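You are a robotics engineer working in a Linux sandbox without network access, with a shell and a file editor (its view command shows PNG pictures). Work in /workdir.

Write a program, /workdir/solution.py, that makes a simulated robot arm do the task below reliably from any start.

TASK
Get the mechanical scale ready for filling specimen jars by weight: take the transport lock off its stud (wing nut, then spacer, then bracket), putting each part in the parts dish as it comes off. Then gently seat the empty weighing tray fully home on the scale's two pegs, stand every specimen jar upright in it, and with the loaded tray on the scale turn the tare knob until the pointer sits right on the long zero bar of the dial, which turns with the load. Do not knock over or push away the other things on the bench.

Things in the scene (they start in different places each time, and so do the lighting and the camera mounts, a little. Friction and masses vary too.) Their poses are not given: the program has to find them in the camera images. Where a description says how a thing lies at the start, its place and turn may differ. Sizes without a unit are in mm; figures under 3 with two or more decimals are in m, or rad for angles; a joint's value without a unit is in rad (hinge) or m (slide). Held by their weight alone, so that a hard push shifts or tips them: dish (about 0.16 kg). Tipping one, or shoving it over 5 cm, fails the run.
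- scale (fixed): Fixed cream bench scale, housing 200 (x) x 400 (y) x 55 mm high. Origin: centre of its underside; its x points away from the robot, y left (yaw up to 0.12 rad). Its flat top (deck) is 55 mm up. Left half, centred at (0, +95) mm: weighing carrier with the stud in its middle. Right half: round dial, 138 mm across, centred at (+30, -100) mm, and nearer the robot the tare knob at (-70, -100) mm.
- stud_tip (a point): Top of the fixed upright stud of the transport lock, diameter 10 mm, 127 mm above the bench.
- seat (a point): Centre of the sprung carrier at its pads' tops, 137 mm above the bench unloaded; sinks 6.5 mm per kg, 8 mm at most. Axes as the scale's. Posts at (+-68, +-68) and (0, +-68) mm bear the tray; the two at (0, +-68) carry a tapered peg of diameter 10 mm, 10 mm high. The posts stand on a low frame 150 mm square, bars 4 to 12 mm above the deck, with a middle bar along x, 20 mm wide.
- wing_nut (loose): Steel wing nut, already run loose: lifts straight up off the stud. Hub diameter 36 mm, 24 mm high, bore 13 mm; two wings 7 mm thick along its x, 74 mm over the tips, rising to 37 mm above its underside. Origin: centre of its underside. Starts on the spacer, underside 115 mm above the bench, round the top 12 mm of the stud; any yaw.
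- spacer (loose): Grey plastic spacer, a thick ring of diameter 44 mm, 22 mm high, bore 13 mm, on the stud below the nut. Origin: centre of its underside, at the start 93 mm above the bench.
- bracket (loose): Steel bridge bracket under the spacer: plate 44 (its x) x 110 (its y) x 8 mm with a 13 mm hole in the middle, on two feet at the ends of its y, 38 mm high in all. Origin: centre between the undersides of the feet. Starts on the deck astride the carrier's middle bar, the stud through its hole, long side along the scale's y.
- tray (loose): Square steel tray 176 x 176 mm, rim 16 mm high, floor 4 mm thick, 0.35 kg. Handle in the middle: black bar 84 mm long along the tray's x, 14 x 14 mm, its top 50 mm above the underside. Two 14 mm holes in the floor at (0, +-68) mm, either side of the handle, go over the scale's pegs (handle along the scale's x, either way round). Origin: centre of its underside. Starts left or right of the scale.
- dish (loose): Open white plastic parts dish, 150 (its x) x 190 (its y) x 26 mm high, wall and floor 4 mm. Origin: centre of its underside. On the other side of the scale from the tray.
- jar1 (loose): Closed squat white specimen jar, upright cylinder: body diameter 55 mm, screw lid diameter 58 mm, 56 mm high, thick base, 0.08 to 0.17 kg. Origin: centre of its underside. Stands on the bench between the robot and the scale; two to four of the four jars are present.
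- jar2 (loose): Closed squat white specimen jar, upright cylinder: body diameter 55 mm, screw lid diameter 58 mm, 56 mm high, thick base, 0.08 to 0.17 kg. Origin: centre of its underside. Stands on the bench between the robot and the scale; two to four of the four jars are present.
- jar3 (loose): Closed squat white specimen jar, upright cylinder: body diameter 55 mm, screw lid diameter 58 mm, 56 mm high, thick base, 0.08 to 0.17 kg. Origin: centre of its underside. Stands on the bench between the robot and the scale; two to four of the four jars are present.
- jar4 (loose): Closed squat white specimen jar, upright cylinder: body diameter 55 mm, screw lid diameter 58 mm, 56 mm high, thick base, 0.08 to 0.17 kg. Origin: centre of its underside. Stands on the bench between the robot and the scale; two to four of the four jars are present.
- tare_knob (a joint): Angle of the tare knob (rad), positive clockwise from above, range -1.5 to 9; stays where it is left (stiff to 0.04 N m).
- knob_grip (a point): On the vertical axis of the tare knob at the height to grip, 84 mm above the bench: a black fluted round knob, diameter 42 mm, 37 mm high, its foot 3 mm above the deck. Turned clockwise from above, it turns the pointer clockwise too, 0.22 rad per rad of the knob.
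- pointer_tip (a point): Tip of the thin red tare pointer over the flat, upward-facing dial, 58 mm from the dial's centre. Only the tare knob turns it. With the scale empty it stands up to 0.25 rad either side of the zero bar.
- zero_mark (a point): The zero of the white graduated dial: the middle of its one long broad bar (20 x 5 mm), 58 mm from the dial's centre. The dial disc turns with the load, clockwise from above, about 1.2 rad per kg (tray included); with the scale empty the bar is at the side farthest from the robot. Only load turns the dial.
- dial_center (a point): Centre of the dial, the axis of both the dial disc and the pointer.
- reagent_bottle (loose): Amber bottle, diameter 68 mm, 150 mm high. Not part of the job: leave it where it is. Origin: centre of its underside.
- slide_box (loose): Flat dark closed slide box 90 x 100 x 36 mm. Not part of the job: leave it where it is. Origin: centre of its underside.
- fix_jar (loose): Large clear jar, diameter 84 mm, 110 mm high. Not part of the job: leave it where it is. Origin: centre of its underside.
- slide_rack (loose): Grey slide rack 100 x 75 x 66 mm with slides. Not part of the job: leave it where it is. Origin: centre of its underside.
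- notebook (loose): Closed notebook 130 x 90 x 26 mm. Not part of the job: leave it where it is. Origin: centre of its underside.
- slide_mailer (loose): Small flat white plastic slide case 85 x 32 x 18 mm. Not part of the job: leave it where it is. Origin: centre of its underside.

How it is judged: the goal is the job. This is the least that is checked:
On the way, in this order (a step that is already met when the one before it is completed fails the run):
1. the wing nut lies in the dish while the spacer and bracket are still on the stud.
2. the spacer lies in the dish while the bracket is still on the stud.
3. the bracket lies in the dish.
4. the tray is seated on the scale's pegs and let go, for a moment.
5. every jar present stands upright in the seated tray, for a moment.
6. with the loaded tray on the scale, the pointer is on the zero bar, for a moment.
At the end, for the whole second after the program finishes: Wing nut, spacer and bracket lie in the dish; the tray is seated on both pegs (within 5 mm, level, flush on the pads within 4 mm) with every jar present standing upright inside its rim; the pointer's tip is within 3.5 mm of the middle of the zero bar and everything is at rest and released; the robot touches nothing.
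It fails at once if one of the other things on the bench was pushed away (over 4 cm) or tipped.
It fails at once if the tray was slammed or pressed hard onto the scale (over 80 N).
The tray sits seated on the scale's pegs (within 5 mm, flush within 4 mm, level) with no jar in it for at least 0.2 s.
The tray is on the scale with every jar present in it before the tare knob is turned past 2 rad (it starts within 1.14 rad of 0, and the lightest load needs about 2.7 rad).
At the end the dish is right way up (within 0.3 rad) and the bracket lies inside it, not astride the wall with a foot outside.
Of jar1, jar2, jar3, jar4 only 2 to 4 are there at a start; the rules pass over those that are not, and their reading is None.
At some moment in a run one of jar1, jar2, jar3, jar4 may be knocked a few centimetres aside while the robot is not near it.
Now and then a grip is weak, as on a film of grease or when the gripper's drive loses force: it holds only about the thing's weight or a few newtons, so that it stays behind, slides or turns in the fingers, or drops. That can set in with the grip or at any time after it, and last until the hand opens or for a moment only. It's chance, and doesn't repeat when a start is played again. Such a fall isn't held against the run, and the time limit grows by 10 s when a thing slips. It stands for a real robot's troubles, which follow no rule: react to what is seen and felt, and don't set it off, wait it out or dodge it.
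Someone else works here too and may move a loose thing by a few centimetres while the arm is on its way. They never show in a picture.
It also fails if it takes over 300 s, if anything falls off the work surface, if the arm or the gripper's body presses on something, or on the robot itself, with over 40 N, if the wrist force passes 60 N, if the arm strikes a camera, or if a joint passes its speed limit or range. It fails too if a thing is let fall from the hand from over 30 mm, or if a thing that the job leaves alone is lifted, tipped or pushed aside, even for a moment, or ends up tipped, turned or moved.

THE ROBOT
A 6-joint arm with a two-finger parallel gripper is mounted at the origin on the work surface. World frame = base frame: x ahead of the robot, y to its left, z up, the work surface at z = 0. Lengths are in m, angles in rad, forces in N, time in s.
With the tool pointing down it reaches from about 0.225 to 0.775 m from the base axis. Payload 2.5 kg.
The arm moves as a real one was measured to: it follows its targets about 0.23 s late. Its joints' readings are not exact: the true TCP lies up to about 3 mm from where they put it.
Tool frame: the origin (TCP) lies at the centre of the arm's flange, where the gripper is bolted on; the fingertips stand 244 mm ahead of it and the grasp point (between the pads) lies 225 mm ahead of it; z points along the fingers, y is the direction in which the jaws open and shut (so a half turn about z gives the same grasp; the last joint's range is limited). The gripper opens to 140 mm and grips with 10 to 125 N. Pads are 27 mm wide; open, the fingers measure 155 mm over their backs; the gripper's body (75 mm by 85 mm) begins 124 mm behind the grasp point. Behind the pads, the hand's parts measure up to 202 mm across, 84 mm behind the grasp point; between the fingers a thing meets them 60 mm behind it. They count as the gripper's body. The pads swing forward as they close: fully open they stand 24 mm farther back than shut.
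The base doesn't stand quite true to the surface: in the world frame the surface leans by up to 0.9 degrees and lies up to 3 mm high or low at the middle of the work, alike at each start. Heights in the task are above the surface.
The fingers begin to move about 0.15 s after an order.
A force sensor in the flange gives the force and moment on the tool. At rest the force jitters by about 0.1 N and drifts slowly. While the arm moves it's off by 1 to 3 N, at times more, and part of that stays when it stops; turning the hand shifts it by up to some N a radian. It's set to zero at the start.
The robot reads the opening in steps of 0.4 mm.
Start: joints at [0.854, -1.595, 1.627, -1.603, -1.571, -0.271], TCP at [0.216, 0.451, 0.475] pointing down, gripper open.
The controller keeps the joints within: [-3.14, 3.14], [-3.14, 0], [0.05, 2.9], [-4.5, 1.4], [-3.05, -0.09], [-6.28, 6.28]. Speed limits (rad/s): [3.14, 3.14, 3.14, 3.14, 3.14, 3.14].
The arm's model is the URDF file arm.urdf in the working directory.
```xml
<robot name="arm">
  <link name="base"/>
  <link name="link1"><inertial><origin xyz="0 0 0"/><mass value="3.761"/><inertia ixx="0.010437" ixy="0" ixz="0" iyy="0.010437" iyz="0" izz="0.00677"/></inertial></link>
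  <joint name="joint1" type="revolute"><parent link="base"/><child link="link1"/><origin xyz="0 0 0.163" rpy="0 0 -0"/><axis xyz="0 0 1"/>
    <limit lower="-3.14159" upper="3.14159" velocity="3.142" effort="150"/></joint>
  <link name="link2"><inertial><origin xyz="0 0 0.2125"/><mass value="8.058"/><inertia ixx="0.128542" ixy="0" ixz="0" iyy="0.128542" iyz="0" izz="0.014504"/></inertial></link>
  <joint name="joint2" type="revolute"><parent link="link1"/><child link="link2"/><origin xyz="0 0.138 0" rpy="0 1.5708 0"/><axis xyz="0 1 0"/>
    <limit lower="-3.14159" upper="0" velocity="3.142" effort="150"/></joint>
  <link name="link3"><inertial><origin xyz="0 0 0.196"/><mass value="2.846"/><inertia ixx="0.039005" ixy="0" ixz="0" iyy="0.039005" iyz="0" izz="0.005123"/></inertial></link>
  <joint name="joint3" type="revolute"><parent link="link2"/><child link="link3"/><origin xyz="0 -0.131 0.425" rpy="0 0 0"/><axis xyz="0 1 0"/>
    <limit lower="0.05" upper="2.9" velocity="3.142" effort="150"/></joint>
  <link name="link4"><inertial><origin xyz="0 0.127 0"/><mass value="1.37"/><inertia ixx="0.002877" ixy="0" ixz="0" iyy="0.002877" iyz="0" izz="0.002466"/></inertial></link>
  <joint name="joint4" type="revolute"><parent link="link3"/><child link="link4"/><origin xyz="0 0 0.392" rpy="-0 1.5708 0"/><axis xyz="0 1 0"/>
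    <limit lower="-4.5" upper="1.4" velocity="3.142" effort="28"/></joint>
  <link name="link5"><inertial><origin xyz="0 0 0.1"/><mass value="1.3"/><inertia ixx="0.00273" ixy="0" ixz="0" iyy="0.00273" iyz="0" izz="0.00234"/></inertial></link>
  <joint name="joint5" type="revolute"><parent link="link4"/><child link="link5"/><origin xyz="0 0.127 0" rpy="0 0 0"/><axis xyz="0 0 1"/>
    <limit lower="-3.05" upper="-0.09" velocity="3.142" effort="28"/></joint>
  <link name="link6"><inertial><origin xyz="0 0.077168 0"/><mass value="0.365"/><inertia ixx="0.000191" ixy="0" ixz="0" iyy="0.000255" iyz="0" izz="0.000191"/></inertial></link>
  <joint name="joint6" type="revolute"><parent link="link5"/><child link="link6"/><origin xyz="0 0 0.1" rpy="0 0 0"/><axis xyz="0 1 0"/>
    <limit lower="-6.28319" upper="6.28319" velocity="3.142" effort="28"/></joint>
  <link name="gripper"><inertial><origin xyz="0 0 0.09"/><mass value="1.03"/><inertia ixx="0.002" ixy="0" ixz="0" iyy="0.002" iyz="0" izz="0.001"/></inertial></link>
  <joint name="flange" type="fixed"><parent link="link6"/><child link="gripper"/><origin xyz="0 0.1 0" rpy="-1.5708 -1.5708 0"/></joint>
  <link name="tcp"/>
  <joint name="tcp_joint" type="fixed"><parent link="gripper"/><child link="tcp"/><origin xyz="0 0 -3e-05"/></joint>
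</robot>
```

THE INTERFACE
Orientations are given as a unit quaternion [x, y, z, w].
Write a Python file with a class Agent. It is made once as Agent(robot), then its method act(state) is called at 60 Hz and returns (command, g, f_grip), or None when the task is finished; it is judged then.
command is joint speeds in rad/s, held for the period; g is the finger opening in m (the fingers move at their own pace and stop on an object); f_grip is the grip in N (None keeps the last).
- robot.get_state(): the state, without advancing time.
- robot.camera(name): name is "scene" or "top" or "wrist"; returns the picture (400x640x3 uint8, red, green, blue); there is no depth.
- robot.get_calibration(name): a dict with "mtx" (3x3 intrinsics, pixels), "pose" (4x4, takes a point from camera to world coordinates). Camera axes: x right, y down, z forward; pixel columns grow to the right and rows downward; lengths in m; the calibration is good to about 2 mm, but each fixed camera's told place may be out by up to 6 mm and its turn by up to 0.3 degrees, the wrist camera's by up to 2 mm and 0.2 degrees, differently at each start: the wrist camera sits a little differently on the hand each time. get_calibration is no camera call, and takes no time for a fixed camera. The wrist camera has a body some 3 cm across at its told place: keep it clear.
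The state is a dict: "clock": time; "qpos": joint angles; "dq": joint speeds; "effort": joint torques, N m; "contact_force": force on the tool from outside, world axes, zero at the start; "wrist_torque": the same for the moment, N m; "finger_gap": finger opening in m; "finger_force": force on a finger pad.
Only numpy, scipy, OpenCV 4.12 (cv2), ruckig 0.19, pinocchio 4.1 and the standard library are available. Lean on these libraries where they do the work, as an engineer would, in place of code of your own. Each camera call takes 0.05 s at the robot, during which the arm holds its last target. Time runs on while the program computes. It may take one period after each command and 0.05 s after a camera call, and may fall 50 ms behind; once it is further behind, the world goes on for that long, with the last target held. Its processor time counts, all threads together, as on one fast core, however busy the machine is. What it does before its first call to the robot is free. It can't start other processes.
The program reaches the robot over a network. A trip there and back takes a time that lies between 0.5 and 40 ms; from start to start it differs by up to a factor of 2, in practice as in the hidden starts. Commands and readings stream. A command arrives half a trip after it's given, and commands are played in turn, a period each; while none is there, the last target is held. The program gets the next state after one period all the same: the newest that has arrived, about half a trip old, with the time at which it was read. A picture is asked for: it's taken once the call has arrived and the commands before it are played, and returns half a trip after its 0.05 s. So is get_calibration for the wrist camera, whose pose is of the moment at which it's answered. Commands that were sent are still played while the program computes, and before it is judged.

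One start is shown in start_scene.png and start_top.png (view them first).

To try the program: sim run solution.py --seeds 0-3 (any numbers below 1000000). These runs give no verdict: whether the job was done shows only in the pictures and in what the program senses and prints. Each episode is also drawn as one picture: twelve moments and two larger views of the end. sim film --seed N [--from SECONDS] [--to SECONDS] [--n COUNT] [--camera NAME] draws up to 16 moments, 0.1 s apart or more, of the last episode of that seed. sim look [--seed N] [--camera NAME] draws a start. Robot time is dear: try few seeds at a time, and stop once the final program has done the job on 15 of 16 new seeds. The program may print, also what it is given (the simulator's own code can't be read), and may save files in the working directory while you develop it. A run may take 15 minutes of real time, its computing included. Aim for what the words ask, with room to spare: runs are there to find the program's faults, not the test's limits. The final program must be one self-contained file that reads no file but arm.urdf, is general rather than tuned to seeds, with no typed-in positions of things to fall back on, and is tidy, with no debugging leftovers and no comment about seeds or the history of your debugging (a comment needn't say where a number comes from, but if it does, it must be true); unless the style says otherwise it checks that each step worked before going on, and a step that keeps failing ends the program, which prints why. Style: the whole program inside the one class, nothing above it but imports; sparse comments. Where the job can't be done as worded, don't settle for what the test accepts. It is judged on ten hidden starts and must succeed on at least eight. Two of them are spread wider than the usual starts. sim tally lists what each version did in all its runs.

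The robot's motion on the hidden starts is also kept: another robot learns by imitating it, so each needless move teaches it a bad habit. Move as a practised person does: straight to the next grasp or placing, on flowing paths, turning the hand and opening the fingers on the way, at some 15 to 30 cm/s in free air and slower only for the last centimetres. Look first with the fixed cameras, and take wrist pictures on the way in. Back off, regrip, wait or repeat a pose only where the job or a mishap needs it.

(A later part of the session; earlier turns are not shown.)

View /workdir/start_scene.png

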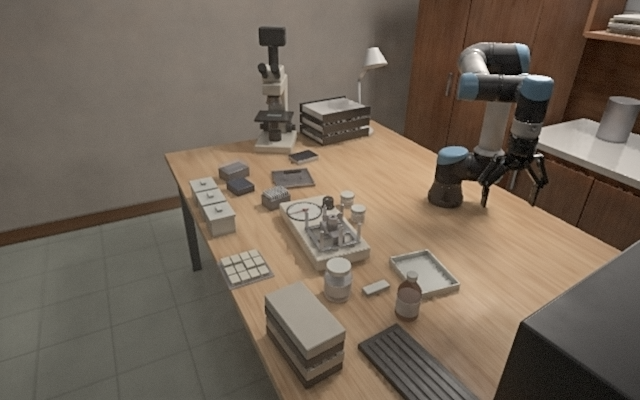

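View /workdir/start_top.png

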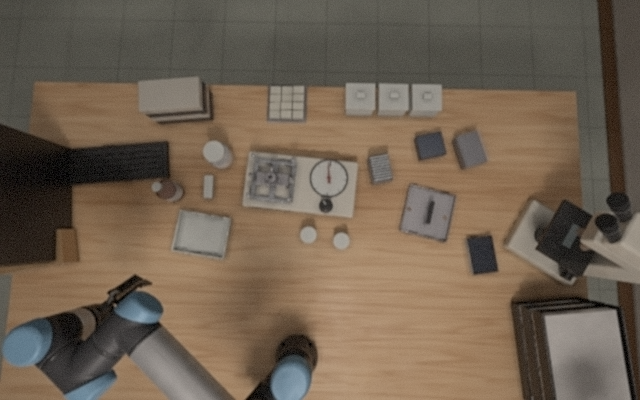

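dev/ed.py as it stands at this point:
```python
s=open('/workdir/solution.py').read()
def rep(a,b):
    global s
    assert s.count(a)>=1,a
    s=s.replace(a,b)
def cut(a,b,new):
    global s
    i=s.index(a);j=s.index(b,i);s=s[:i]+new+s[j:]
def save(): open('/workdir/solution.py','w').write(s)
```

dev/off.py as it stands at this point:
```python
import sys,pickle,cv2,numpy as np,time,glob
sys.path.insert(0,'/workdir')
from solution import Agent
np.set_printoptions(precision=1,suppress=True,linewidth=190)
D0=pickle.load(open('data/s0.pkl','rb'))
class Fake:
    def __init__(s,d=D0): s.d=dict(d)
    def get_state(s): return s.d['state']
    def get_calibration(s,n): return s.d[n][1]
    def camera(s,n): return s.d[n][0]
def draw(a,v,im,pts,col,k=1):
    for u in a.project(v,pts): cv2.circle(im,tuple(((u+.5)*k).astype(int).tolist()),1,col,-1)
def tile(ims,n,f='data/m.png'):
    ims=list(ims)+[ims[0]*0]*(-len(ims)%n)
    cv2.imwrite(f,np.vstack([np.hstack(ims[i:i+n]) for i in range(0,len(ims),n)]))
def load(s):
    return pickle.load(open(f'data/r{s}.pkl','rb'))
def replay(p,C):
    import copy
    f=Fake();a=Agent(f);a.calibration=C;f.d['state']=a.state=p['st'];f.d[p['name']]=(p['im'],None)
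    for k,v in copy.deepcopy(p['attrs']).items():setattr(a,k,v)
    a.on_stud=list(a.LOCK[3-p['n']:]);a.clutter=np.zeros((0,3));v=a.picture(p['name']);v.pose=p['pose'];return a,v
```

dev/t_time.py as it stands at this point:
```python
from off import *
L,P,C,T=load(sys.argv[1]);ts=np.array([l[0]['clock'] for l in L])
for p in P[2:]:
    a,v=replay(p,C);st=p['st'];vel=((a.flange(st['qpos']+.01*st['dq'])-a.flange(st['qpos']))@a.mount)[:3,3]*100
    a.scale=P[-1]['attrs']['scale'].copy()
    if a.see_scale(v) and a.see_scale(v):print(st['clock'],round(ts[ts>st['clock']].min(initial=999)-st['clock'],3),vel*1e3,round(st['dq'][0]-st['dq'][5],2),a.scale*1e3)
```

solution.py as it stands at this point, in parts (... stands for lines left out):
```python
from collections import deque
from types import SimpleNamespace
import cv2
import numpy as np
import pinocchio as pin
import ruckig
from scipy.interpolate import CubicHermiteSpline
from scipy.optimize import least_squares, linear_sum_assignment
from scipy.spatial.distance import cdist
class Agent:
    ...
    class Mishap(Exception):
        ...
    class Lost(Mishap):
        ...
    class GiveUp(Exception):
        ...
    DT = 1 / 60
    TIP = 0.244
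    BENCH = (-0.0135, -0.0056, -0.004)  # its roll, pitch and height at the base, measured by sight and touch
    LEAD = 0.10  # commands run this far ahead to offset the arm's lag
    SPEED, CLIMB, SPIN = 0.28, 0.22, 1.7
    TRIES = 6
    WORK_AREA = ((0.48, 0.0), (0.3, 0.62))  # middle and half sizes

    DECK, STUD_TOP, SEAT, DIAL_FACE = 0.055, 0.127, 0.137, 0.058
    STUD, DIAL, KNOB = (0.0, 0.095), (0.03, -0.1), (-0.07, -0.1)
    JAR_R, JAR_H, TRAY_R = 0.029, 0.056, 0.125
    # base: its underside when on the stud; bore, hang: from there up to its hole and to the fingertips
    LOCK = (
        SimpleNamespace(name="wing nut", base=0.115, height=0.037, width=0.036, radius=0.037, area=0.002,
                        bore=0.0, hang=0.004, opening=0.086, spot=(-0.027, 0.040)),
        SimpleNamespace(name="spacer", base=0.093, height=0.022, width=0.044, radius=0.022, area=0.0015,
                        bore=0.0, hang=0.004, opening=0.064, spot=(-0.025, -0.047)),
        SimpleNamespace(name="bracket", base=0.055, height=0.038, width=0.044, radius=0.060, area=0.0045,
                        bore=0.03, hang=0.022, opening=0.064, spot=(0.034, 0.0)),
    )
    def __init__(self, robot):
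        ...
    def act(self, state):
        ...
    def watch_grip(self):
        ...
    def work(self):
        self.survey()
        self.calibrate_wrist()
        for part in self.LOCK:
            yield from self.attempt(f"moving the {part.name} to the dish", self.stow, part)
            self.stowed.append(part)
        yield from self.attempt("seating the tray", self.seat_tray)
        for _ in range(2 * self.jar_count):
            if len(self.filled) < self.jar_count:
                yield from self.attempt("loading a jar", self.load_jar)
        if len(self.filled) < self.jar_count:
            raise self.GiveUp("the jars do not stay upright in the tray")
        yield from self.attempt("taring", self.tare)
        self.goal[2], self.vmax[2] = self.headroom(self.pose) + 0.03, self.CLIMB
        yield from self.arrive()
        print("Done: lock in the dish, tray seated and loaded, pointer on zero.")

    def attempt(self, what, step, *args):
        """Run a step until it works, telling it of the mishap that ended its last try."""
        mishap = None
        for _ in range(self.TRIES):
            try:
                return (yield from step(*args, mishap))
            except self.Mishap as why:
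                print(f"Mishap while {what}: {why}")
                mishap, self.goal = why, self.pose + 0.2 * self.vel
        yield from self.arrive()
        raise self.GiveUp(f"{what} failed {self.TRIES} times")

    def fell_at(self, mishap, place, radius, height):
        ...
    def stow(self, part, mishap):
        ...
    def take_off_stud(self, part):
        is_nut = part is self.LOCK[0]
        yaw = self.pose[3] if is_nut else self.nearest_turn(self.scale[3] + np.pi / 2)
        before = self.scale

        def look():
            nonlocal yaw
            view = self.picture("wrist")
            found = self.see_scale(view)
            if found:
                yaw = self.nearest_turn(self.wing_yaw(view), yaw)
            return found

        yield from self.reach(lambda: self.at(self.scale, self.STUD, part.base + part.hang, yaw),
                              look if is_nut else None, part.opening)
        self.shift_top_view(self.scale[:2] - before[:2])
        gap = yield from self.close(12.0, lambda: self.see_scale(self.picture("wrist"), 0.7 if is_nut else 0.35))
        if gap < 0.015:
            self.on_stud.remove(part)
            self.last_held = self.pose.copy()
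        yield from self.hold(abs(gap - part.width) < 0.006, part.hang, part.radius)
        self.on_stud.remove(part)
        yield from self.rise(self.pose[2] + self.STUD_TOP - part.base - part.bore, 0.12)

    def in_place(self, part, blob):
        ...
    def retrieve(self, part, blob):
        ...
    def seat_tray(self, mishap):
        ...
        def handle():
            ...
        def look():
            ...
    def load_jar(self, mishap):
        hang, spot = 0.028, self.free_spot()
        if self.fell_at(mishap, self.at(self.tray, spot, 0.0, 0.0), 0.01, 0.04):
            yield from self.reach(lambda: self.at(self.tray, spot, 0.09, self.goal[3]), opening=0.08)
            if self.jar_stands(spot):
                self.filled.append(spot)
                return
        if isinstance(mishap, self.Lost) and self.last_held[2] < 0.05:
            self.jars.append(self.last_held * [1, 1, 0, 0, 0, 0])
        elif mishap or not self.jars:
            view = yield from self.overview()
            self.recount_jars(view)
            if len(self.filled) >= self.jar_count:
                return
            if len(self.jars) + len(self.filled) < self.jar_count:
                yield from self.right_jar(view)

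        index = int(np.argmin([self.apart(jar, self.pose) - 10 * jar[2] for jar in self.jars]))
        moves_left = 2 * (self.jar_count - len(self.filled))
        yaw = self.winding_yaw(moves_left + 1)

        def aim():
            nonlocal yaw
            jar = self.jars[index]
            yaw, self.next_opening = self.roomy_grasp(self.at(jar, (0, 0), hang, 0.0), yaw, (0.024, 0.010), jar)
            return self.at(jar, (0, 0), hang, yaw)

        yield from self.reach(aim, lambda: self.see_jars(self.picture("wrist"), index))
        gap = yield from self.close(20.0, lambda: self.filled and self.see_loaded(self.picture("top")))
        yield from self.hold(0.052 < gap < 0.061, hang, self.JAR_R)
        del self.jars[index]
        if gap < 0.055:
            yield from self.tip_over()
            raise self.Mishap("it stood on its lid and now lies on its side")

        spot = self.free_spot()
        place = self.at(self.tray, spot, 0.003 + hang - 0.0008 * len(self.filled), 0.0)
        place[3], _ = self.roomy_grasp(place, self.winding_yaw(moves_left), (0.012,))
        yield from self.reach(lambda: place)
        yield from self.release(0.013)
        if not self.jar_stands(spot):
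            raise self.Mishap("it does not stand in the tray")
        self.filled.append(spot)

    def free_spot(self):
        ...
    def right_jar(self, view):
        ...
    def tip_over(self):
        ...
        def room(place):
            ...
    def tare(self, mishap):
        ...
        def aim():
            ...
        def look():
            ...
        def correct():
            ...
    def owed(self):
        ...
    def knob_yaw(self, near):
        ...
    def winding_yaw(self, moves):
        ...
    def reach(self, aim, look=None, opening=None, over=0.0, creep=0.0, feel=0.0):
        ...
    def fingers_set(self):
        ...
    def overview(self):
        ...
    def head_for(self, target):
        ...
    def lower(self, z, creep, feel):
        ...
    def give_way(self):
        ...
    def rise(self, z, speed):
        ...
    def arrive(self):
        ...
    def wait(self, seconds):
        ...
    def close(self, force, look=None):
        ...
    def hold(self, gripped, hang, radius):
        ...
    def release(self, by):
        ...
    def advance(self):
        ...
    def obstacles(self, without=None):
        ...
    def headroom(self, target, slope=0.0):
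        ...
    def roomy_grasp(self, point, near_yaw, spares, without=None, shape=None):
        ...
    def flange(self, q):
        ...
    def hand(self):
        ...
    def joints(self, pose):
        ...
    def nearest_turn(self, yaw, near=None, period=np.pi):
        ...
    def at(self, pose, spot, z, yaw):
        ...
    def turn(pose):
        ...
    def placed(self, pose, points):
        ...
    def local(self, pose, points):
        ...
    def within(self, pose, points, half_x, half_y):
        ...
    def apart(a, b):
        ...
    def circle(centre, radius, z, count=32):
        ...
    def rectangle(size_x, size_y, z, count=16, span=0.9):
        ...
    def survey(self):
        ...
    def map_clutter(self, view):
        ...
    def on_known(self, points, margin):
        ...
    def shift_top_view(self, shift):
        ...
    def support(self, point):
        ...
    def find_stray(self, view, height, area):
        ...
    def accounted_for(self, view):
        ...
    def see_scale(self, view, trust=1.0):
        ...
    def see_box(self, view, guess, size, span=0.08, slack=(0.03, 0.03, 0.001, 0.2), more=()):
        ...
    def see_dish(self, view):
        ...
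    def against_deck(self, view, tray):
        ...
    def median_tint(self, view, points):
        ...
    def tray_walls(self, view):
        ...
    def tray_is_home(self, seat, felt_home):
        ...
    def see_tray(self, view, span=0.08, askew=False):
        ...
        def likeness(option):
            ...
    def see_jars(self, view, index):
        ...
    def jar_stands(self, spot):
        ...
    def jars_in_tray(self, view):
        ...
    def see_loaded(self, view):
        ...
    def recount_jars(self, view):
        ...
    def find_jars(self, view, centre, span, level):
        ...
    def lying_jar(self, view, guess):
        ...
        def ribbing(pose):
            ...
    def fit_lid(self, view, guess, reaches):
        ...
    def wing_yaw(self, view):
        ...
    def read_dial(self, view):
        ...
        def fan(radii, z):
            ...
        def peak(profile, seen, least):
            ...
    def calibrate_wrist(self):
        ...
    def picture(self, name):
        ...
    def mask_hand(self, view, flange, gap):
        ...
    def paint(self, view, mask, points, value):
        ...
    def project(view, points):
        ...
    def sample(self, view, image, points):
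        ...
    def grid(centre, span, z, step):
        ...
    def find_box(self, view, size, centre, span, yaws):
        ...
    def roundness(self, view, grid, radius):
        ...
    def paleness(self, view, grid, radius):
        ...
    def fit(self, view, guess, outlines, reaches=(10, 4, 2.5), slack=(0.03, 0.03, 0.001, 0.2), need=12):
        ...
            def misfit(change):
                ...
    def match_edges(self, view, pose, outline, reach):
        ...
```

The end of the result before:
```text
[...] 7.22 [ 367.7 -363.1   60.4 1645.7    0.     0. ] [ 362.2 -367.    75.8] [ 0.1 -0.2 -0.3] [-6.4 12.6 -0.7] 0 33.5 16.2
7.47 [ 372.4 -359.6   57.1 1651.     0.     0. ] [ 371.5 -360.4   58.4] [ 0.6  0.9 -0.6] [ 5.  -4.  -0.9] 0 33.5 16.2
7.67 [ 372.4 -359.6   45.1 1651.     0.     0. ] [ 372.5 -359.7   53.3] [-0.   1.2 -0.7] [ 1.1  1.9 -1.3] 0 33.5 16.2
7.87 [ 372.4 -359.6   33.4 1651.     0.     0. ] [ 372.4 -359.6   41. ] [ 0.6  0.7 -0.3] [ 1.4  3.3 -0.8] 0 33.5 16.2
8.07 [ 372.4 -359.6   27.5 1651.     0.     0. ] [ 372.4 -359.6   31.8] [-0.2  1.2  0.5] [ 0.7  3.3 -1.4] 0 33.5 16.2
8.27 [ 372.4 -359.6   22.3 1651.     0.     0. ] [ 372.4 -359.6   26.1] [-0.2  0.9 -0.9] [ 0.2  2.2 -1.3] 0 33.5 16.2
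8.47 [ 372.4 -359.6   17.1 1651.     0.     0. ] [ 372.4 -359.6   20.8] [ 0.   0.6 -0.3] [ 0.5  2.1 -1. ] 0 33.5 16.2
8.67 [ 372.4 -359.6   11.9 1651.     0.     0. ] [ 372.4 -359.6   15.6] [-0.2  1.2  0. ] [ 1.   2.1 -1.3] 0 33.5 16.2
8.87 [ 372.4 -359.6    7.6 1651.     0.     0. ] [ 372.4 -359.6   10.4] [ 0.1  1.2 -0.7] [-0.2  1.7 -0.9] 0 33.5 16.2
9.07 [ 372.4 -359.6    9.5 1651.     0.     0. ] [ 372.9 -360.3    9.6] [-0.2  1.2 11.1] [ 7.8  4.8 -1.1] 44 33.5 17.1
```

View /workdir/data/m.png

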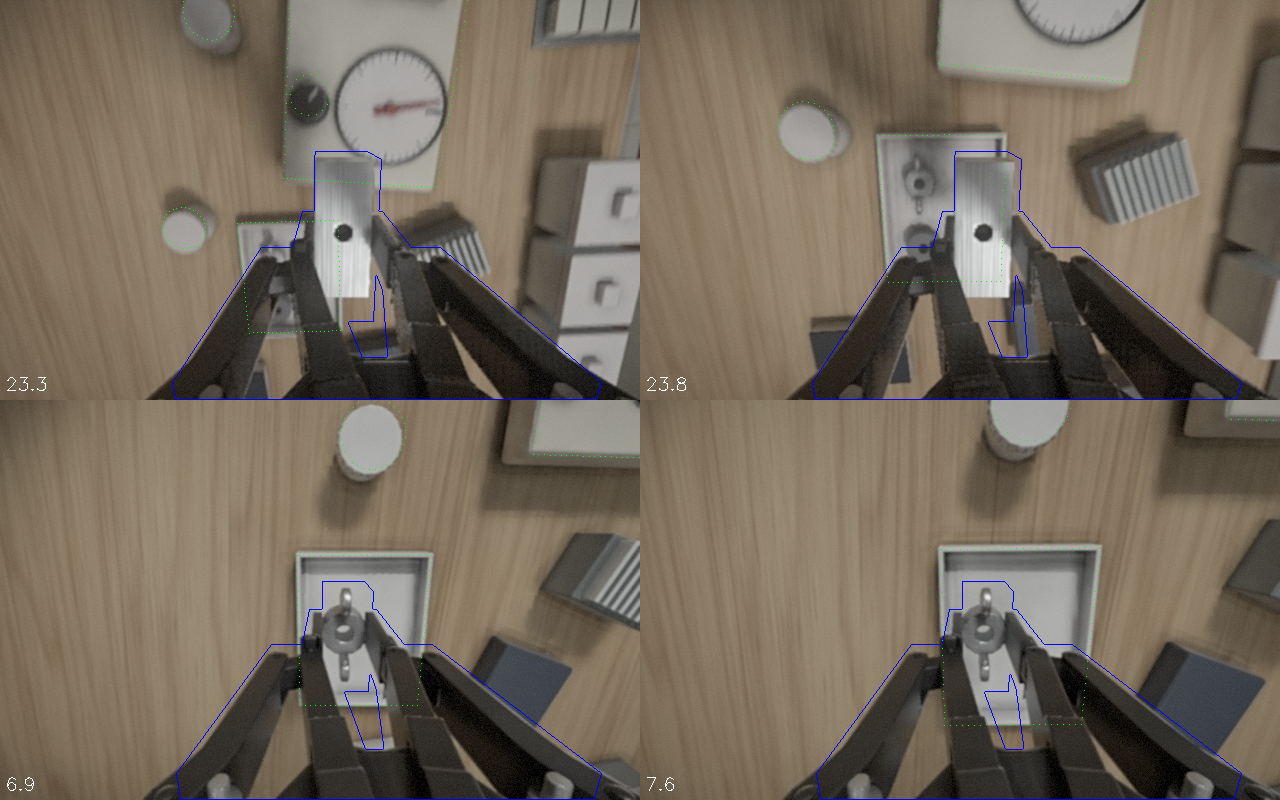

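```bash
cd /workdir/dev; python3 - <<'E'
from ed import *
cut("        for _ in range(2 * self.jar_count):","    def attempt",'''        for _ in range(2 * self.jar_count):
            yield from self.attempt("loading a jar", self.load_jar)
            if len(self.filled) < self.jar_count:
                continue
            yield from self.attempt("taring", self.tare)
            self.goal[2], self.vmax[2] = self.headroom(self.pose) + 0.03, self.CLIMB
            yield from self.arrive()
            if len(self.jars_in_tray(self.picture("top"))) < self.jar_count:
                self.recount_jars((yield from self.overview()))
            if len(self.filled) >= self.jar_count:
                print("Done: lock in the dish, tray seated and loaded, pointer on zero.")
                return
            self.bar = None
        raise self.GiveUp("the jars do not stay upright in the tray")

''')
rep("elif mishap or not self.jars:","elif mishap or len(self.jars) + len(self.filled) < self.jar_count:")
rep("    # base: its underside when on the stud; bore, hang: from there up to its hole and to the fingertips\n","    # base: underside when on the stud; bore, hang: from the underside up to its hole and to the fingertips;\n    # area: as seen from above; spot: its place in the dish\n")
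rep("        index = int(np.argmin([self.apart(jar, self.pose) - 10 * jar[2] for jar in self.jars]))","        # Nearest first, but a jar left on the scale goes before those on the bench.\n        index = int(np.argmin([self.apart(jar, self.pose) - (jar[2] > 0.02) for jar in self.jars]))")
rep("        if gap < 0.015:\n","        if gap < 0.015:  # only the bare stud\n")
rep("        if gap < 0.055:\n","        if gap < 0.055:  # the body, which is narrower than the lid\n")
save()
E
sed -n '520,1140p' ../solution.py | head -c 29000
```

```text
            yield from self.release(0.02)
            raise self.Mishap(f"the fingers closed to {gap * 1000:.0f} mm")
        self.load = SimpleNamespace(width=gap, hang=hang, radius=radius, unsure=False)

    def release(self, by):
        gap = self.state["finger_gap"]
        self.load, self.opening = None, min(gap + by, 0.14)
        for _ in range(60):
            if self.state["finger_gap"] > gap + 0.004:
                break
            yield

    def advance(self):
        amax, jmax = np.array([0.9, 0.9, 1.0, 5.0, 2.0, 2.0]), np.array([7.0, 7.0, 9.0, 35.0, 14.0, 14.0])
        for axes, planner, given, step in self.planners:
            given.current_position, given.target_position = self.pose[axes], self.goal[axes]
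            given.current_velocity, given.current_acceleration = self.vel[axes], self.acc[axes]
            given.max_velocity, given.max_acceleration, given.max_jerk = self.vmax[axes], amax[axes], jmax[axes]
            given.synchronization = ruckig.Synchronization.Phase
            try:
                planner.update(given, step)
            except ruckig.RuckigError:
                given.synchronization = ruckig.Synchronization.No
                planner.update(given, step)
            self.pose[axes], self.vel[axes] = step.new_position, step.new_velocity
            self.acc[axes] = step.new_acceleration

    # Room to move

    def obstacles(self, without=None):
        """Points (x, y, top) on everything that stands on the bench."""
        carrier = self.at(self.scale, self.STUD, 0.0, self.scale[3])
        posts = [self.circle((x, y), 0.007, 0.147, 6)[0] for x in (-0.068, 0, 0.068) for y in (-0.068, 0.068)]
        lock = [self.circle((0, 0), 0.005, self.STUD_TOP, 4)[0], self.rectangle(0.044, 0.11, 0.093, 12, 1.0)[0],
                self.circle((0, 0), 0.022, 0.115, 16)[0], self.circle((0, 0), 0.037, 0.152, 16)[0]]
        groups = [(self.scale, self.rectangle(0.2, 0.4, self.DECK, 40, 1.0)[0]),
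                  (self.scale, self.circle(self.KNOB, 0.021, 0.095, 16)[0]),
                  (self.scale, np.array([(*self.DIAL, 0.066)])),
                  (carrier, np.vstack(posts + lock[:1 + len(self.on_stud)])),
                  (self.dish, self.rectangle(0.146, 0.186, 0.026, 24, 1.0)[0])]
        groups += [(self.dish, self.circle(part.spot, part.width / 2, part.height + 0.004)[0]) for part in self.stowed]
        if not (self.load and self.load.radius == self.TRAY_R):
            groups += [(self.tray, self.rectangle(0.176, 0.176, 0.016, 20, 1.0)[0]),
                       (self.tray, self.rectangle(0.084, 0.014, 0.05, 10, 1.0)[0])]
            groups += [(self.tray, self.circle(spot, self.JAR_R, 0.06)[0]) for spot in self.filled]
        groups += [(jar, self.circle((0, 0), self.JAR_R, self.JAR_H)[0]) for jar in self.jars if jar is not without]
        return np.vstack([self.clutter] + [self.placed(pose, points) for pose, points in groups])

    def headroom(self, target, slope=0.0):
        """Fingertip height needed now to go straight to target, climbing at slope."""
        points = self.obstacles()
        hang, radius = (self.load.hang + 0.008, self.load.radius) if self.load else (0.0, 0.0)
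        radius = max(radius, self.state["finger_gap"] / 2 + 0.012) + 0.012
        way, offsets = target[:2] - self.pose[:2], points[:, :2] - self.pose[:2]
        along = np.clip(offsets @ way / max(way @ way, 1e-9), 0, 1)
        aside = np.maximum(np.linalg.norm(offsets - along[:, None] * way, axis=1) - radius, 0)
        ahead = np.maximum(np.linalg.norm(offsets, axis=1) - radius, 0)
        tops = points[:, 2] - np.maximum(2.0 * aside, slope * ahead)
        return tops[aside < 0.03].max(initial=0.03) + hang + 0.008

    def roomy_grasp(self, point, near_yaw, spares, without=None, shape=None):
        """Yaw and opening that keep the hand clear round a jar, or another shape, with the least turning."""
        offsets = self.obstacles(without) - point[:3]
        offsets = offsets[np.linalg.norm(offsets[:, :2], axis=1) < 0.15]
        yaws = np.clip(near_yaw, -4.7, 4.7) + np.linspace(-np.pi, np.pi, 73)
        yaws = yaws[np.abs(yaws) < 4.8]
        along, across = np.c_[np.cos(yaws), np.sin(yaws)], np.c_[-np.sin(yaws), np.cos(yaws)]
        x, y = along @ offsets[:, :2].T, across @ offsets[:, :2].T
        widths = np.full(len(yaws), 2 * self.JAR_R)
        if shape is not None:
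            widths = 2 * np.percentile(np.abs(across @ (shape[:, :2] - point[:2]).T), 98, axis=1)
        options = []
        for spare in spares:
            room, half = np.full(len(yaws), 0.014), (widths[:, None] + spare) / 2
            # Pads, links, body and camera: centre, half sizes, height above the fingertips.
            for cx, cy, hx, hy, z in ((0, 0, 0.014, half + 0.009, 0.0), (0, 0, 0.020, half + 0.040, 0.060),
                                      (0, 0, 0.038, 0.070, 0.140), (0.081, 0.019, 0.02, 0.02, 0.200)):
                gaps = np.maximum(np.abs(x - cx) - hx, np.abs(y - cy) - hy)
                room = np.minimum(room, gaps[:, offsets[:, 2] > z - 0.006].min(axis=1, initial=1.0))
            merit = room - 0.003 * np.abs(yaws - near_yaw) + 0.2 * spare - 0.3 * widths
            best = merit.argmax()
            options.append((merit[best], yaws[best], min(widths[best] + spare, 0.135)))
        return max(options)[1:]

    # Geometry

    def flange(self, q):
        pin.framesForwardKinematics(self.model, self.data, np.asarray(q))
        return self.bench.actInv(self.data.oMf[self.tcp]).homogeneous

    def hand(self):
        flange = self.flange(self.state["qpos"])
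        return flange[:3, 3] + self.TIP * flange[:3, 2]

    def joints(self, pose):
        turn = self.turn(pose) * [1, -1, -1]
        wanted = self.bench * pin.SE3(turn, pose[:3] - self.TIP * turn[:, 2])
        q = self.q.copy()
        for _ in range(3):
            jacobian = pin.computeFrameJacobian(self.model, self.data, q, self.tcp)
            pin.framesForwardKinematics(self.model, self.data, q)
            q += np.linalg.solve(jacobian, pin.log6(self.data.oMf[self.tcp].actInv(wanted)).vector)
        return q

    def nearest_turn(self, yaw, near=None, period=np.pi):
        near = np.clip(self.pose[3], -3.3, 3.3) if near is None else near
        return yaw + period * np.round((near - yaw) / period)

    def at(self, pose, spot, z, yaw):
        return np.r_[self.placed(pose, np.array([*spot, z])), yaw, 0.0, 0.0]

    @staticmethod
    def turn(pose):
        return pin.rpy.rpyToMatrix(pose[5], pose[4], pose[3])

    def placed(self, pose, points):
        return points @ self.turn(pose).T + pose[:3]

    def local(self, pose, points):
        return (points - pose[:3]) @ self.turn(pose)

    def within(self, pose, points, half_x, half_y):
        return (np.abs(self.local(pose, points)[..., :2]) < [half_x, half_y]).all(axis=-1)

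    @staticmethod
    def apart(a, b):
        return np.hypot(a[0] - b[0], a[1] - b[1])

    @staticmethod
    def circle(centre, radius, z, count=32):
        """Points and their anticlockwise tangents."""
        angles = np.arange(count) * 2 * np.pi / count
        cos, sin = np.cos(angles), np.sin(angles)
        return (np.column_stack([centre[0] + radius * cos, centre[1] + radius * sin, np.full(count, z)]),
                np.column_stack([-sin, cos, np.zeros(count)]))

    @staticmethod
    def rectangle(size_x, size_y, z, count=16, span=0.9):
        """Points and their anticlockwise tangents."""
        normals = np.repeat([[1.0, 0, 0], [0, 1, 0], [-1, 0, 0], [0, -1, 0]], count, axis=0)
        tangents = np.roll(normals, -count, axis=0)
        points = normals + tangents * np.tile(np.linspace(-span, span, count), 4)[:, None]
        return points * [size_x / 2, size_y / 2, 0] + [0, 0, z], tangents

    # Finding things

    def survey(self):
        view = self.first_view = self.picture("top")
        score, self.scale = self.find_box(view, (0.2, 0.4, self.DECK), *self.WORK_AREA, np.arange(-0.3, 0.31, 0.05))
        if score < 0.5 or not self.see_scale(view):
            raise self.GiveUp("the scale is not in sight")
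        sides = [(0.5, self.scale[1] + side * 0.4) for side in (1, -1)]
        trays = [self.find_box(view, (0.176, 0.176, 0.012), side, (0.3, 0.27), np.arange(0, 1.57, 0.087))
                 for side in sides]
        dishes = [self.find_box(view, (0.15, 0.19, 0.02), side, (0.3, 0.27), np.arange(-1.57, 1.57, 0.087))
                  for side in sides[::-1]]
        (_, self.tray), (_, self.dish) = max(zip(trays, dishes), key=lambda pair: pair[0][0] + pair[1][0])
        if not (self.see_tray(view) and self.see_dish(view)):
            raise self.GiveUp("the tray and the dish are not both in sight")
        self.jars = self.find_jars(view, *self.WORK_AREA, 0.0)[:4]
        self.jar_count = len(self.jars)
        if not self.jars:
            raise self.GiveUp("no jar is in sight")
        self.first_dish, self.first_tray = self.dish.copy(), self.tray.copy()
        self.map_clutter(view)

    def map_clutter(self, view):
        """Other things count as tall as the slide rack, but for the bottle and the large jar."""
        middle, span = (0.55, 0.0), (0.35, 0.7)
        grid = self.grid(middle, span, 0.03, 0.008)
        points = grid[(self.sample(view, view.thing, grid) > 0.5)]
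        points = points[~self.on_known(points, 0.016) & (np.linalg.norm(points[:, :2] - self.home[:2], axis=1) > 0.08)]
        points = points[cdist(points[:, :2], np.array(self.jars)[:, :2]).min(axis=1) > 0.046]
        points[:, 2] = 0.066
        tall = []
        for cap, radius, top in ((0.016, 0.037, 0.15), (0.041, 0.044, 0.11)):
            grid = self.grid(middle, span, top, 0.003)
            score = self.roundness(view, grid, cap) * self.paleness(view, grid, cap)
            free = (score > 0.2) & ~self.on_known(grid, 0.02)
            if free.any():
                tall.append(self.circle(grid[free][score[free].argmax()], radius, top)[0])
        self.clutter = np.vstack([points] + tall)

    def on_known(self, points, margin):
        boxes = ((self.scale, 0.1, 0.2), (self.dish, 0.075, 0.095), (self.tray, 0.088, 0.088))
        return np.any([self.within(pose, points, x + margin, y + margin) for pose, x, y in boxes], axis=0)

    def shift_top_view(self, shift):
        """Bring the top camera, and all it has found, into line with the wrist camera."""
        self.top_pose[:2, 3] += shift
        for thing in (self.tray, self.dish, self.first_tray, self.first_dish, self.clutter, *self.jars):
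            thing[..., :2] += shift

    def support(self, point):
        """Height of whatever a thing at this place would rest on."""
        carrier = self.at(self.scale, self.STUD, 0.0, self.scale[3])
        tops = ((self.tray, 0.088, 0.088, 0.004), (self.dish, 0.075, 0.095, 0.004),
                (carrier, 0.075, 0.075, self.DECK + 0.012), (self.scale, 0.1, 0.2, self.DECK + 0.003))
        return max([0.0] + [pose[2] + top for pose, x, y, top in tops if self.within(pose, point, x, y)])

    def find_stray(self, view, height, area):
        """Points on a patch of about this area that has newly appeared within reach, or None."""
        best, merit = None, 0.0
        movable = ((self.dish, self.first_dish, 0.08, 0.1), (self.tray, self.first_tray, 0.094, 0.094))
        for level in {0.0, self.DECK, round(self.tray[2], 2)}:
            grid = self.grid(self.last_held, (0.45, 0.45), level + 0.6 * height, 0.003)
            origin = grid.copy()
            for pose, first, *half in movable:
                carried = self.within(pose, grid, *half)
                origin[carried] = self.placed(first, self.local(pose, grid[carried]))
            views = ((self.first_view, origin), (view, grid))
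            was_thing, is_thing = (self.sample(each, each.thing, points) > 0 for each, points in views)
            before, now = (np.log(self.sample(each, each.light, points) + 10) for each, points in views)
            change = np.clip(128 + 100 * (now - before), 0, 255).astype(np.uint8)
            new = is_thing & (~was_thing | (cv2.absdiff(change, cv2.medianBlur(change, 51)) > 12))
            new &= self.sample(view, self.accounted_for(view), grid) < 0.5
            new = cv2.morphologyEx(new.astype(np.uint8), cv2.MORPH_CLOSE, np.ones((3, 3)))
            count, labels = cv2.connectedComponents(cv2.morphologyEx(new, cv2.MORPH_OPEN, np.ones((3, 3))))
            for blob in (grid[labels == label] for label in range(1, count)):
                middle = blob.mean(axis=0)
                likeness = np.exp(-abs(np.log(len(blob) * 0.003 ** 2 / area)))
                score = likeness ** 2 / (0.2 + self.apart(middle, self.last_held))
                if (likeness > 0.3 and score > merit and abs(self.support(middle) - level) < 0.02
                        and 0.18 < np.linalg.norm(middle[:2]) < 0.77):
                    best, merit = blob, score
        return best

    def accounted_for(self, view):
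        """Mask of the places where a change since the first picture is no surprise."""
        solids = [(self.scale, self.STUD, 0.025, 0.093, 0.14), (self.home, (0, 0), 0.11, 0.0, 0.3)]
        solids += [(self.dish, part.spot, part.radius, 0.0, part.height) for part in self.stowed]
        solids += [(self.scale, np.add(self.STUD, (0, y)), 0.026, 0.07, 0.093)
                   for y in (-0.035, 0.035) if len(self.stowed) == 2]
        solids += [(jar, (0, 0), 0.033, 0.0, self.JAR_H) for jar in self.jars]
        solids += [(self.tray, spot, 0.033, 0.0, 0.06) for spot in self.filled]
        mask = np.zeros_like(view.seen)
        for pose, centre, radius, *heights in solids:
            rims = np.vstack([self.circle(centre, radius, z)[0] for z in heights])
            self.paint(view, mask, self.placed(pose, rims), 1)
        return mask

    def see_scale(self, view, trust=1.0):
        outlines = [(*self.rectangle(0.1992, 0.4, 0.051, 36, 0.94), view.warmth, 1, "far"),
                    (*self.circle(self.DIAL, 0.0638, self.DIAL_FACE), view.light, -1, "flat"),
                    (*self.circle(self.DIAL, 0.0688, self.DIAL_FACE + 0.001), view.light, 1, "far"),
                    (*self.circle(self.KNOB, 0.0202, 0.0925, 24), view.light, 1, "far")]
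        if self.LOCK[0] in self.on_stud:
            outlines.append((*self.circle(self.STUD, 0.0065, 0.1385, 12), view.light, 1, "flat"))
        if not self.on_stud:
            uncovered = outlines[0][0][:, 1] < -0.02
            outlines[0] = (outlines[0][0][uncovered], outlines[0][1][uncovered], *outlines[0][2:])
        pose = self.fit(view, self.scale, outlines, (10, 4, 2.5) if trust == 1 else (5, 2.5), need=24)
        if pose is None or (trust < 1 and self.apart(pose, self.scale) > 0.006):
            return False
        self.scale = self.scale + trust * (pose - self.scale)
        if self.on_stud:
            self.deck_tint = self.median_tint(view, self.placed(pose, self.rectangle(0.175, 0.375, self.DECK)[0]))
        return True

    def see_box(self, view, guess, size, span=0.08, slack=(0.03, 0.03, 0.001, 0.2), more=()):
        yaws = guess[3] + np.linspace(-0.75, 0.75, 19)
        _, found = self.find_box(view, (*size[:2], guess[2] + 0.7 * size[2]), guess, (span, span), yaws)
        guess = np.r_[found[:2], guess[2], found[3], guess[4:]]
        return self.fit(view, guess, [(*self.rectangle(*size), view.warmth, 1, "solid"), *more], slack=slack, need=20)

    def see_dish(self, view):
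        pose = self.see_box(view, self.dish * [1, 1, 0, 1, 1, 1], (0.15, 0.19, 0.026))
        if pose is not None:
            self.dish = pose
        return pose is not None

    def against_deck(self, view, tray):
        """The same view with only the tray's steel counting as a thing, the cream deck as background."""
        floor = self.placed(tray, self.rectangle(0.1, 0.1, 0.004)[0])
        contrast = max(self.deck_tint - self.median_tint(view, floor), 0.08)
        steel = np.clip(3 * (self.deck_tint - view.tint) / contrast - 1.5, -1, 1)
        steel = cv2.morphologyEx(steel, cv2.MORPH_CLOSE, np.ones((9, 9)))
        return SimpleNamespace(**{**vars(view), "thing": steel * view.seen, "warmth": -10 * steel})

    def median_tint(self, view, points):
        tints = self.sample(view, view.tint, points)[self.sample(view, view.seen, points) > 0.99]
        return float(np.median(tints)) if len(tints) else 0.0

    def tray_walls(self, view):
        return [(*self.rectangle(0.168, 0.168, 0.016), view.light, 1, "far"),
                (*self.rectangle(0.168, 0.168, 0.004), view.light, -1, "far")]

    def tray_is_home(self, seat, felt_home):
        """Sight decides; touch does where the picture shows no clear outline."""
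        view = self.against_deck(self.picture("wrist"), seat)
        self.read_dial(view)
        outlines = [(*self.rectangle(0.176, 0.176, 0.016), view.warmth, 1, "solid"), *self.tray_walls(view)]
        pose = self.fit(view, seat, outlines, (5, 3, 2), slack=(0.01, 0.01, 0.005, 0.05), need=25)
        if pose is None:
            self.tray = seat.copy()
            return felt_home
        self.tray = np.r_[pose[:2], seat[2:]]
        return max(self.apart(pose, seat), pose[2] - seat[2]) < (0.006 if felt_home else 0.004)

    def see_tray(self, view, span=0.08, askew=False):
        if self.tray[2] > 0.03:
            view = self.against_deck(view, self.tray)
        size, pose, walls = (0.176, 0.176, 0.016), None, self.tray_walls(view) if askew else ()
        if askew:
            pose = self.see_box(view, self.tray, size, span, (0.03, 0.03, 0.01, 0.2, 0.05, 0.05), walls)
        if pose is None or np.abs(pose[4:]).max() < 0.08:
            pose = self.see_box(view, self.tray * [1, 1, 1, 1, 0, 0], size, span, more=walls)
        if pose is None:
            return False

        def likeness(option):
            # The bench shows through the holes and the handle is dark.
            holes = np.vstack([self.circle((0, y), 0.003, 0.002, 8)[0] for y in (-0.068, 0.068)])
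            handle = self.placed(option, self.rectangle(0.076, 0.006, 0.05)[0])
            return (self.sample(view, view.tint, self.placed(option, holes)).mean()
                    - np.log(self.sample(view, view.light, handle) + 10).mean())

        options = [pose, np.r_[pose[:3], pose[3] + np.pi / 2, -pose[5], pose[4]]]
        in_view = self.sample(view, view.seen, self.placed(pose, self.circle((0, 0), 0.068, 0.002, 4)[0])).all()
        self.tray = max(options, key=likeness) if in_view else pose
        return True

    def see_jars(self, view, index):
        """Update the jars round the one sought; True if that one is seen."""
        sought = self.jars[index]
        found = self.find_jars(view, sought, (0.13, 0.13), sought[2] if sought[2] > 0.02 else 0.0)
        if not found:
            return False
        apart = cdist(np.array(self.jars)[:, :3], np.array(found)[:, :3])
        pairs = {i: j for i, j in zip(*linear_sum_assignment(np.sqrt(np.minimum(apart, 0.11)))) if apart[i, j] < 0.1}
        for i, j in pairs.items():
            self.jars[i] = found[j]
        return index in pairs

    def jar_stands(self, spot):
        view = self.picture("wrist")
        place = self.at(self.tray, spot, 0.003 - 0.0008 * len(self.filled), 0.0)
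        jar = self.fit_lid(view, place, (14, 5, 3))
        return jar is not None and self.apart(jar, place) < 0.012

    def jars_in_tray(self, view):
        return self.find_jars(view, self.tray, (0.07, 0.07), self.tray[2] + 0.002)

    def see_loaded(self, view):
        """Follow jars that have been knocked aside within the tray."""
        for jar in self.jars_in_tray(view):
            spot = tuple(self.local(self.tray, jar[:3])[:2])
            moves = [self.apart(spot, taken) for taken in self.filled]
            if 0.005 < min(moves) < 0.06:
                self.filled[np.argmin(moves)] = spot

    def recount_jars(self, view):
        """Sort the jars on the scale into those well placed in the tray and those still to be moved."""
        self.jars += self.find_jars(view, self.scale, (0.12, 0.21), self.DECK)
        in_tray, self.filled = self.jars_in_tray(view), []
        for jar in in_tray:
            spot = tuple(self.local(self.tray, jar[:3])[:2])
            if abs(spot[0]) > 0.015 or len(in_tray) >= self.jar_count:
                self.filled.append(spot)
            else:
                self.jars.append(jar)

    def find_jars(self, view, centre, span, level):
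        """Jars standing upright at about this level, the clearest first."""
        grid = self.grid(centre, np.add(span, 0.035), level + self.JAR_H, 0.0025)
        score = self.roundness(view, grid, self.JAR_R) * (self.paleness(view, grid, self.JAR_R) > 0.8)
        peaks = (score > 0.5) & (score == cv2.dilate(score, np.ones((21, 21))))
        jars = []
        for roundness, point in sorted(zip(score[peaks], grid[peaks]), key=lambda peak: -peak[0]):
            # A jar on its side looks nearly round too, but is not evenly lit.
            lid = self.sample(view, view.blue, self.grid(point, (0.016, 0.016), point[2], 0.003))
            if (roundness - 2 * min(lid.std() / lid.mean(), 0.1) > 0.56 and abs(self.support(point) - level) < 0.02
                    and not self.within(self.dish, point, 0.06, 0.08)):
                jars.append(self.fit_lid(view, np.r_[point[:2], level, 0, 0, 0], (3,)))
        return [jar for jar in jars if jar is not None]

    def lying_jar(self, view, guess):
        """Pose of a jar on its side: at its middle, with x towards the ribbed lid."""
        middle = guess[:3]
        if middle[2] < self.DECK:
            for _ in range(4):
                grid = self.grid(middle, (0.044, 0.044), middle[2], 0.002)
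                on_jar = (self.sample(view, view.thing, grid) > 0) & (np.linalg.norm(grid - middle, axis=2) < 0.043)
                middle = grid[on_jar].mean(axis=0) if on_jar.any() else middle
        along, around = np.meshgrid(np.linspace(-0.025, 0.025, 51), np.linspace(-0.75, 0.75, 45), indexing="ij")
        wall = np.dstack([along, 0.028 * np.sin(around), 0.028 * np.cos(around)])

        def ribbing(pose):
            image = np.log(self.sample(view, view.light, self.placed(pose, wall)) + 10)
            bands = np.array([image[:10].mean(axis=0), image[20:30].mean(axis=0), image[-10:].mean(axis=0)])
            base, label, lid = np.minimum(np.abs(bands - cv2.blur(bands, (9, 1)))[:, 4:-4], 0.04).mean(axis=1)
            return lid - label - base

        return max((np.r_[middle + [x, y, 0], yaw, 0, 0] for yaw in np.arange(-np.pi, np.pi, 0.06)
                    for x in (-0.002, 0.002) for y in (-0.002, 0.002)), key=ribbing)

    def fit_lid(self, view, guess, reaches):
        darker_outside = -1 if guess[2] < 0.002 else 0
        lid = (*self.circle((0, 0), 0.0287, self.JAR_H, 40), view.blue, darker_outside, "flat")
        return self.fit(view, guess, [lid], reaches, slack=(0.01, 0.01, 0.0007))

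    def wing_yaw(self, view):
        """Yaw at which two rounded wings best explain the picture's edges and glints."""
        yaws = np.arange(0, np.pi, np.pi / 45)
        radii, ring = np.array([0.014, 0.0035, 0.015]), self.circle((0, 0), 1.0, 0.0)[0]
        log = np.log(view.light + 10)
        slope = np.dstack([cv2.Sobel(log, cv2.CV_32F, 1, 0), cv2.Sobel(log, cv2.CV_32F, 0, 1)]) / 8
        xx, yy, xy = (cv2.Sobel(log, cv2.CV_32F, *order, ksize=5) / 64 for order in ((2, 0), (0, 2), (1, 1)))
        glint = np.maximum(-(xx + yy) / 2 - cv2.magnitude((xx - yy) / 2, xy), 0) * view.seen
        crest = ring[2:15, [0, 2, 1]] * radii
        scores = []
        for yaw in yaws:
            nut = self.at(self.scale, self.STUD, self.LOCK[0].base, yaw)
            eye = self.local(nut, view.pose[:3, 3])
            score = 0.0
            for centre in ([-0.023, 0, 0.022], [0.023, 0, 0.022]):
                across = np.linalg.svd(((eye - centre) / radii)[None])[2][1:]
                outline = centre + ring[:, :2] @ across * radii
                points = self.placed(nut, outline)
                pixels = self.project(view, points)
                step = np.roll(pixels, 1, axis=0) - np.roll(pixels, -1, axis=0)
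                length = np.linalg.norm(step, axis=1)
                dx, dy = self.sample(view, slope, points).T
                edge = (np.abs(dx * step[:, 1] - dy * step[:, 0]) - np.abs(dx * step[:, 0] + dy * step[:, 1])) / length
                score += np.average(np.tanh(edge / 0.05) * self.sample(view, view.seen, points),
                                    weights=length * (np.abs(outline[:, 0]) > 0.019) + 1e-9)
                score += 0.6 * np.tanh(self.sample(view, glint, self.placed(nut, centre + crest)).max() / 0.025)
            scores.append(score)
        return yaws[np.argmax(scores + 0.5 * (np.roll(scores, 1) + np.roll(scores, -1)))]

    def read_dial(self, view):
        """Update the angles of pointer and zero bar, anticlockwise from the scale's x; True if both are known."""
        rim = [(*self.circle(self.DIAL, 0.0638, self.DIAL_FACE, 48), view.light, -1, "flat")]
        scale = self.fit(view, self.scale, rim, reaches=(5, 3), slack=(0.01, 0.01, 0.003))
        if scale is None:
            return False
        angles = np.arange(-2.2, 0.8, 0.004)

        def fan(radii, z):
            x, y = np.outer(radii, np.cos(angles)), np.outer(radii, np.sin(angles))
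            points = self.placed(scale, np.dstack([self.DIAL[0] + x, self.DIAL[1] + y, np.full_like(x, z)]))
            seen = self.sample(view, view.seen, points)
            colours = (self.sample(view, view.rgb, points) * seen[..., None]).sum(axis=0)
            return *(colours.T / np.maximum(seen.sum(axis=0), 1)), seen.mean(axis=0)

        def peak(profile, seen, least):
            near = np.abs(angles - angles[np.argmax(np.convolve(profile * seen, np.ones(21), "same"))]) < 0.09
            if not seen[near].all() or profile[near].mean() < least:
                return None
            return np.average(angles[near], weights=np.maximum(profile[near] - profile[near].max() / 2, 0))

        red, green, _, seen = fan(np.linspace(0.025, 0.054, 16), self.DIAL_FACE + 0.0038)
        pointer = peak((red - green) / (red + green + 1), seen > 0.4, 0.045)
        if pointer is not None:
            self.pointer = pointer
        if len(self.filled) >= self.jar_count:
            red, _, _, seen = fan(np.linspace(0.046, 0.060, 10), self.DIAL_FACE)
            paper = cv2.morphologyEx(red[None], cv2.MORPH_CLOSE, np.ones((1, 61)))[0]
            bar = peak(1 - red / (paper + 1), seen > 0.99, 0.19)
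            if bar is not None and (self.bar is None or abs(bar - self.pointer) > 0.08):
                self.bar = bar
        return pointer is not None and self.bar is not None

    def calibrate_wrist(self):
        """Correct the wrist camera's told place by where it sees the open fingers."""
        view = self.picture("wrist")
        view.pose, view.seen = self.mount, np.ones_like(view.seen)
        inner, half, tip = self.state["finger_gap"] / 2, 0.0128, 0.218
        edges = np.array([[(0.008, inner, tip), (-0.008, inner, tip)],
                          [(half, inner + 0.001, tip), (half, inner + 0.005, tip)]])
        outlines = [(np.linspace(a, b, 8), np.tile((b - a) / np.linalg.norm(b - a), (8, 1)), view.light, 0, "flat")
                    for a, b in np.vstack([edges, edges * [1, -1, 1]])]
        shift = self.fit(view, np.zeros(6), outlines, reaches=(5, 2), slack=(0.003, 0.003, 0.001))
        if shift is not None:
            self.mount[:3, 3] -= shift[:3]

    # Pictures

    def picture(self, name):
        before = self.robot.get_state()
        rgb = cv2.GaussianBlur(self.robot.camera(name).astype(np.float32), (5, 5), 0.7)
        after = self.robot.get_state()
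        red, green, blue = cv2.split(rgb)
        view = SimpleNamespace(rgb=rgb, light=green, blue=blue, mtx=self.calibration[name]["mtx"],
                               seen=np.ones_like(red))
        if name == "wrist":
            times = [min(before["clock"], after["clock"] - 0.05), after["clock"]]
            path = CubicHermiteSpline(times, [before["qpos"], after["qpos"]], [before["dq"], after["dq"]])
            flange = self.flange(path(after["clock"] - 0.05))
            view.pose = flange @ self.mount
            view.yaw = self.nearest_turn(np.arctan2(flange[1, 0], flange[0, 0]), self.pose[3], 2 * np.pi)
            self.mask_hand(view, flange, before["finger_gap"])
        else:
            view.pose = self.top_pose
        # The wooden bench is far more saturated than the things on it, in light or shade.
        saturation = (red - blue) / (red + blue + 8)
        lit = ((view.seen > 0) & (green > 50))[::4, ::4]
        coarse = saturation[::4, ::4][lit]
        wood = coarse > 0.65 * np.percentile(coarse, 90)
        view.tint, view.bench_blue = saturation / np.median(coarse[wood]), np.median(blue[::4, ::4][lit][wood])
        view.thing = np.clip((0.6
```

```bash
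cd /workdir; cat > dev/t_time.py <<'E'
from off import *
R=[]
for s in (5,6,7,8,10,21,4):
  L,P,C,T=load(s)
  for p in P[4:]:
    if not any(l.startswith(f"{p['st']['clock']:.2f} see_scale True") for l in T) or not p['n']:continue
    a,v=replay(p,C);alt=a.flange(p['st']['qpos'])@a.mount;d=np.linalg.norm(alt[:3,3]-v.pose[:3,3]);ref=a.at(a.scale,a.STUD,0,0);e=[]
    if d<5e-4:continue
    for T_ in (v.pose,alt):
        v.pose=T_;a.see_scale(v);e.append(a.apart(a.at(a.scale,a.STUD,0,0),ref)*1e3)
    R.append(e)
print(np.array(R).T)
E
python3 dev/t_time.py; cd dev; python3 - <<'E'
from ed import *
rep('''            times = [min(''','''            # The picture is taken as the call's 0.05 s begin.
            times = [min(''')
rep('path(after["clock"] - 0.05))','path(max(times[0], after["clock"] - 0.058)))')
rep('''        outlines = [(*self.rectangle(0.1992, 0.4, 0.051, 36, 0.94), view.warmth, 1, "far"),''','''        edge, along = self.rectangle(0.1992, 0.4, 0.051, 36, 0.94)
        uncovered = edge[:, 1] < (1.0 if self.on_stud else -0.02)  # the tray hides the left half
        outlines = [(edge[uncovered], along[uncovered], view.warmth, 1, "far"),''')
cut("        if not self.on_stud:\n            uncovered","        pose = self.fit(view, self.scale, outlines","")
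save()
E
cd ..; time sim run solution.py --seeds 100-107
```

```text
[[1.1 2.  2.2 2.  1.9 1.3 1.  0.4]
 [3.1 0.7 0.8 2.4 0.3 0.8 2.6 2.1]]
seed 100: ran (59.23 s, 0.26 s of it while the program computed)
  peaks (forces smoothed over 0.04 s; joint_speed as a share of its limit): {'wrist_N': 11.74, 'joint_speed': 0.54}; upsets: ['jar4 knocked at 8.7 s']
  printed:
    Done: lock in the dish, tray seated and loaded, pointer on zero.
seed 101: ran (59.34 s, 0.25 s of it while the program computed)
  peaks (forces smoothed over 0.04 s; joint_speed as a share of its limit): {'wrist_N': 13.34, 'joint_speed': 0.54}; upsets: ['jar1 knocked at 32.5 s']
  printed:
    Done: lock in the dish, tray seated and loaded, pointer on zero.
seed 102: ran (50.1 s, 0.26 s of it while the program computed)
  peaks (forces smoothed over 0.04 s; joint_speed as a share of its limit): {'wrist_N': 12.1, 'joint_speed': 0.54}; upsets: ['dish was moved 26 mm at 1.2 s', 'jar4 knocked at 11.6 s']
  printed:
    Done: lock in the dish, tray seated and loaded, pointer on zero.
seed 103: ran (54.33 s, 0.25 s of it while the program computed)
  peaks (forces smoothed over 0.04 s; joint_speed as a share of its limit): {'wrist_N': 22.04, 'joint_speed': 0.56}; upsets: ['dish was moved 18 mm at 6.6 s', 'jar3 knocked at 25.0 s']
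  printed:
    Done: lock in the dish, tray seated and loaded, pointer on zero.
seed 104: ran (53.22 s, 0.25 s of it while the program computed)
  peaks (forces smoothed over 0.04 s; joint_speed as a share of its limit): {'wrist_N': 20.45, 'joint_speed': 0.56}; upsets: ['jar3 knocked at 31.0 s']
  printed:
    Done: lock in the dish, tray seated and loaded, pointer on zero.
seed 105: ran (68.45 s, 0.55 s of it while the program computed)
  peaks (forces smoothed over 0.04 s; joint_speed as a share of its limit): {'wrist_N': 34.49, 'joint_speed': 0.54}; upsets: ['dish was moved 29 mm at 6.8 s', 'jar2 knocked at 31.1 s']
  printed:
    Mishap while loading a jar: the fingers met something on the way down
    Done: lock in the dish, tray seated and loaded, pointer on zero.
seed 106: ran (51.79 s, 0.23 s of it while the program computed)
  peaks (forces smoothed over 0.04 s; joint_speed as a share of its limit): {'wrist_N': 17.06, 'joint_speed': 0.55}
  printed:
    Done: lock in the dish, tray seated and loaded, pointer on zero.
seed 107: ran (53.82 s, 0.25 s of it while the program computed)
  peaks (forces smoothed over 0.04 s; joint_speed as a share of its limit): {'wrist_N': 11.35, 'joint_speed': 0.54}
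  printed:
    Done: lock in the dish, tray seated and loaded, pointer on zero.
seed 100 drawn, picture: /workdir/pics/film_34_100.png
seed 101 drawn, picture: /workdir/pics/film_34_101.png
seed 102 drawn, picture: /workdir/pics/film_34_102.png
seed 103 drawn, picture: /workdir/pics/film_34_103.png
seed 104 drawn, picture: /workdir/pics/film_34_104.png
seed 105 drawn, picture: /workdir/pics/film_34_105.png
seed 106 drawn, picture: /workdir/pics/film_34_106.png
seed 107 drawn, picture: /workdir/pics/film_34_107.png
8 run

real	2m20.400s
user	0m0.018s
sys	0m0.004s
```

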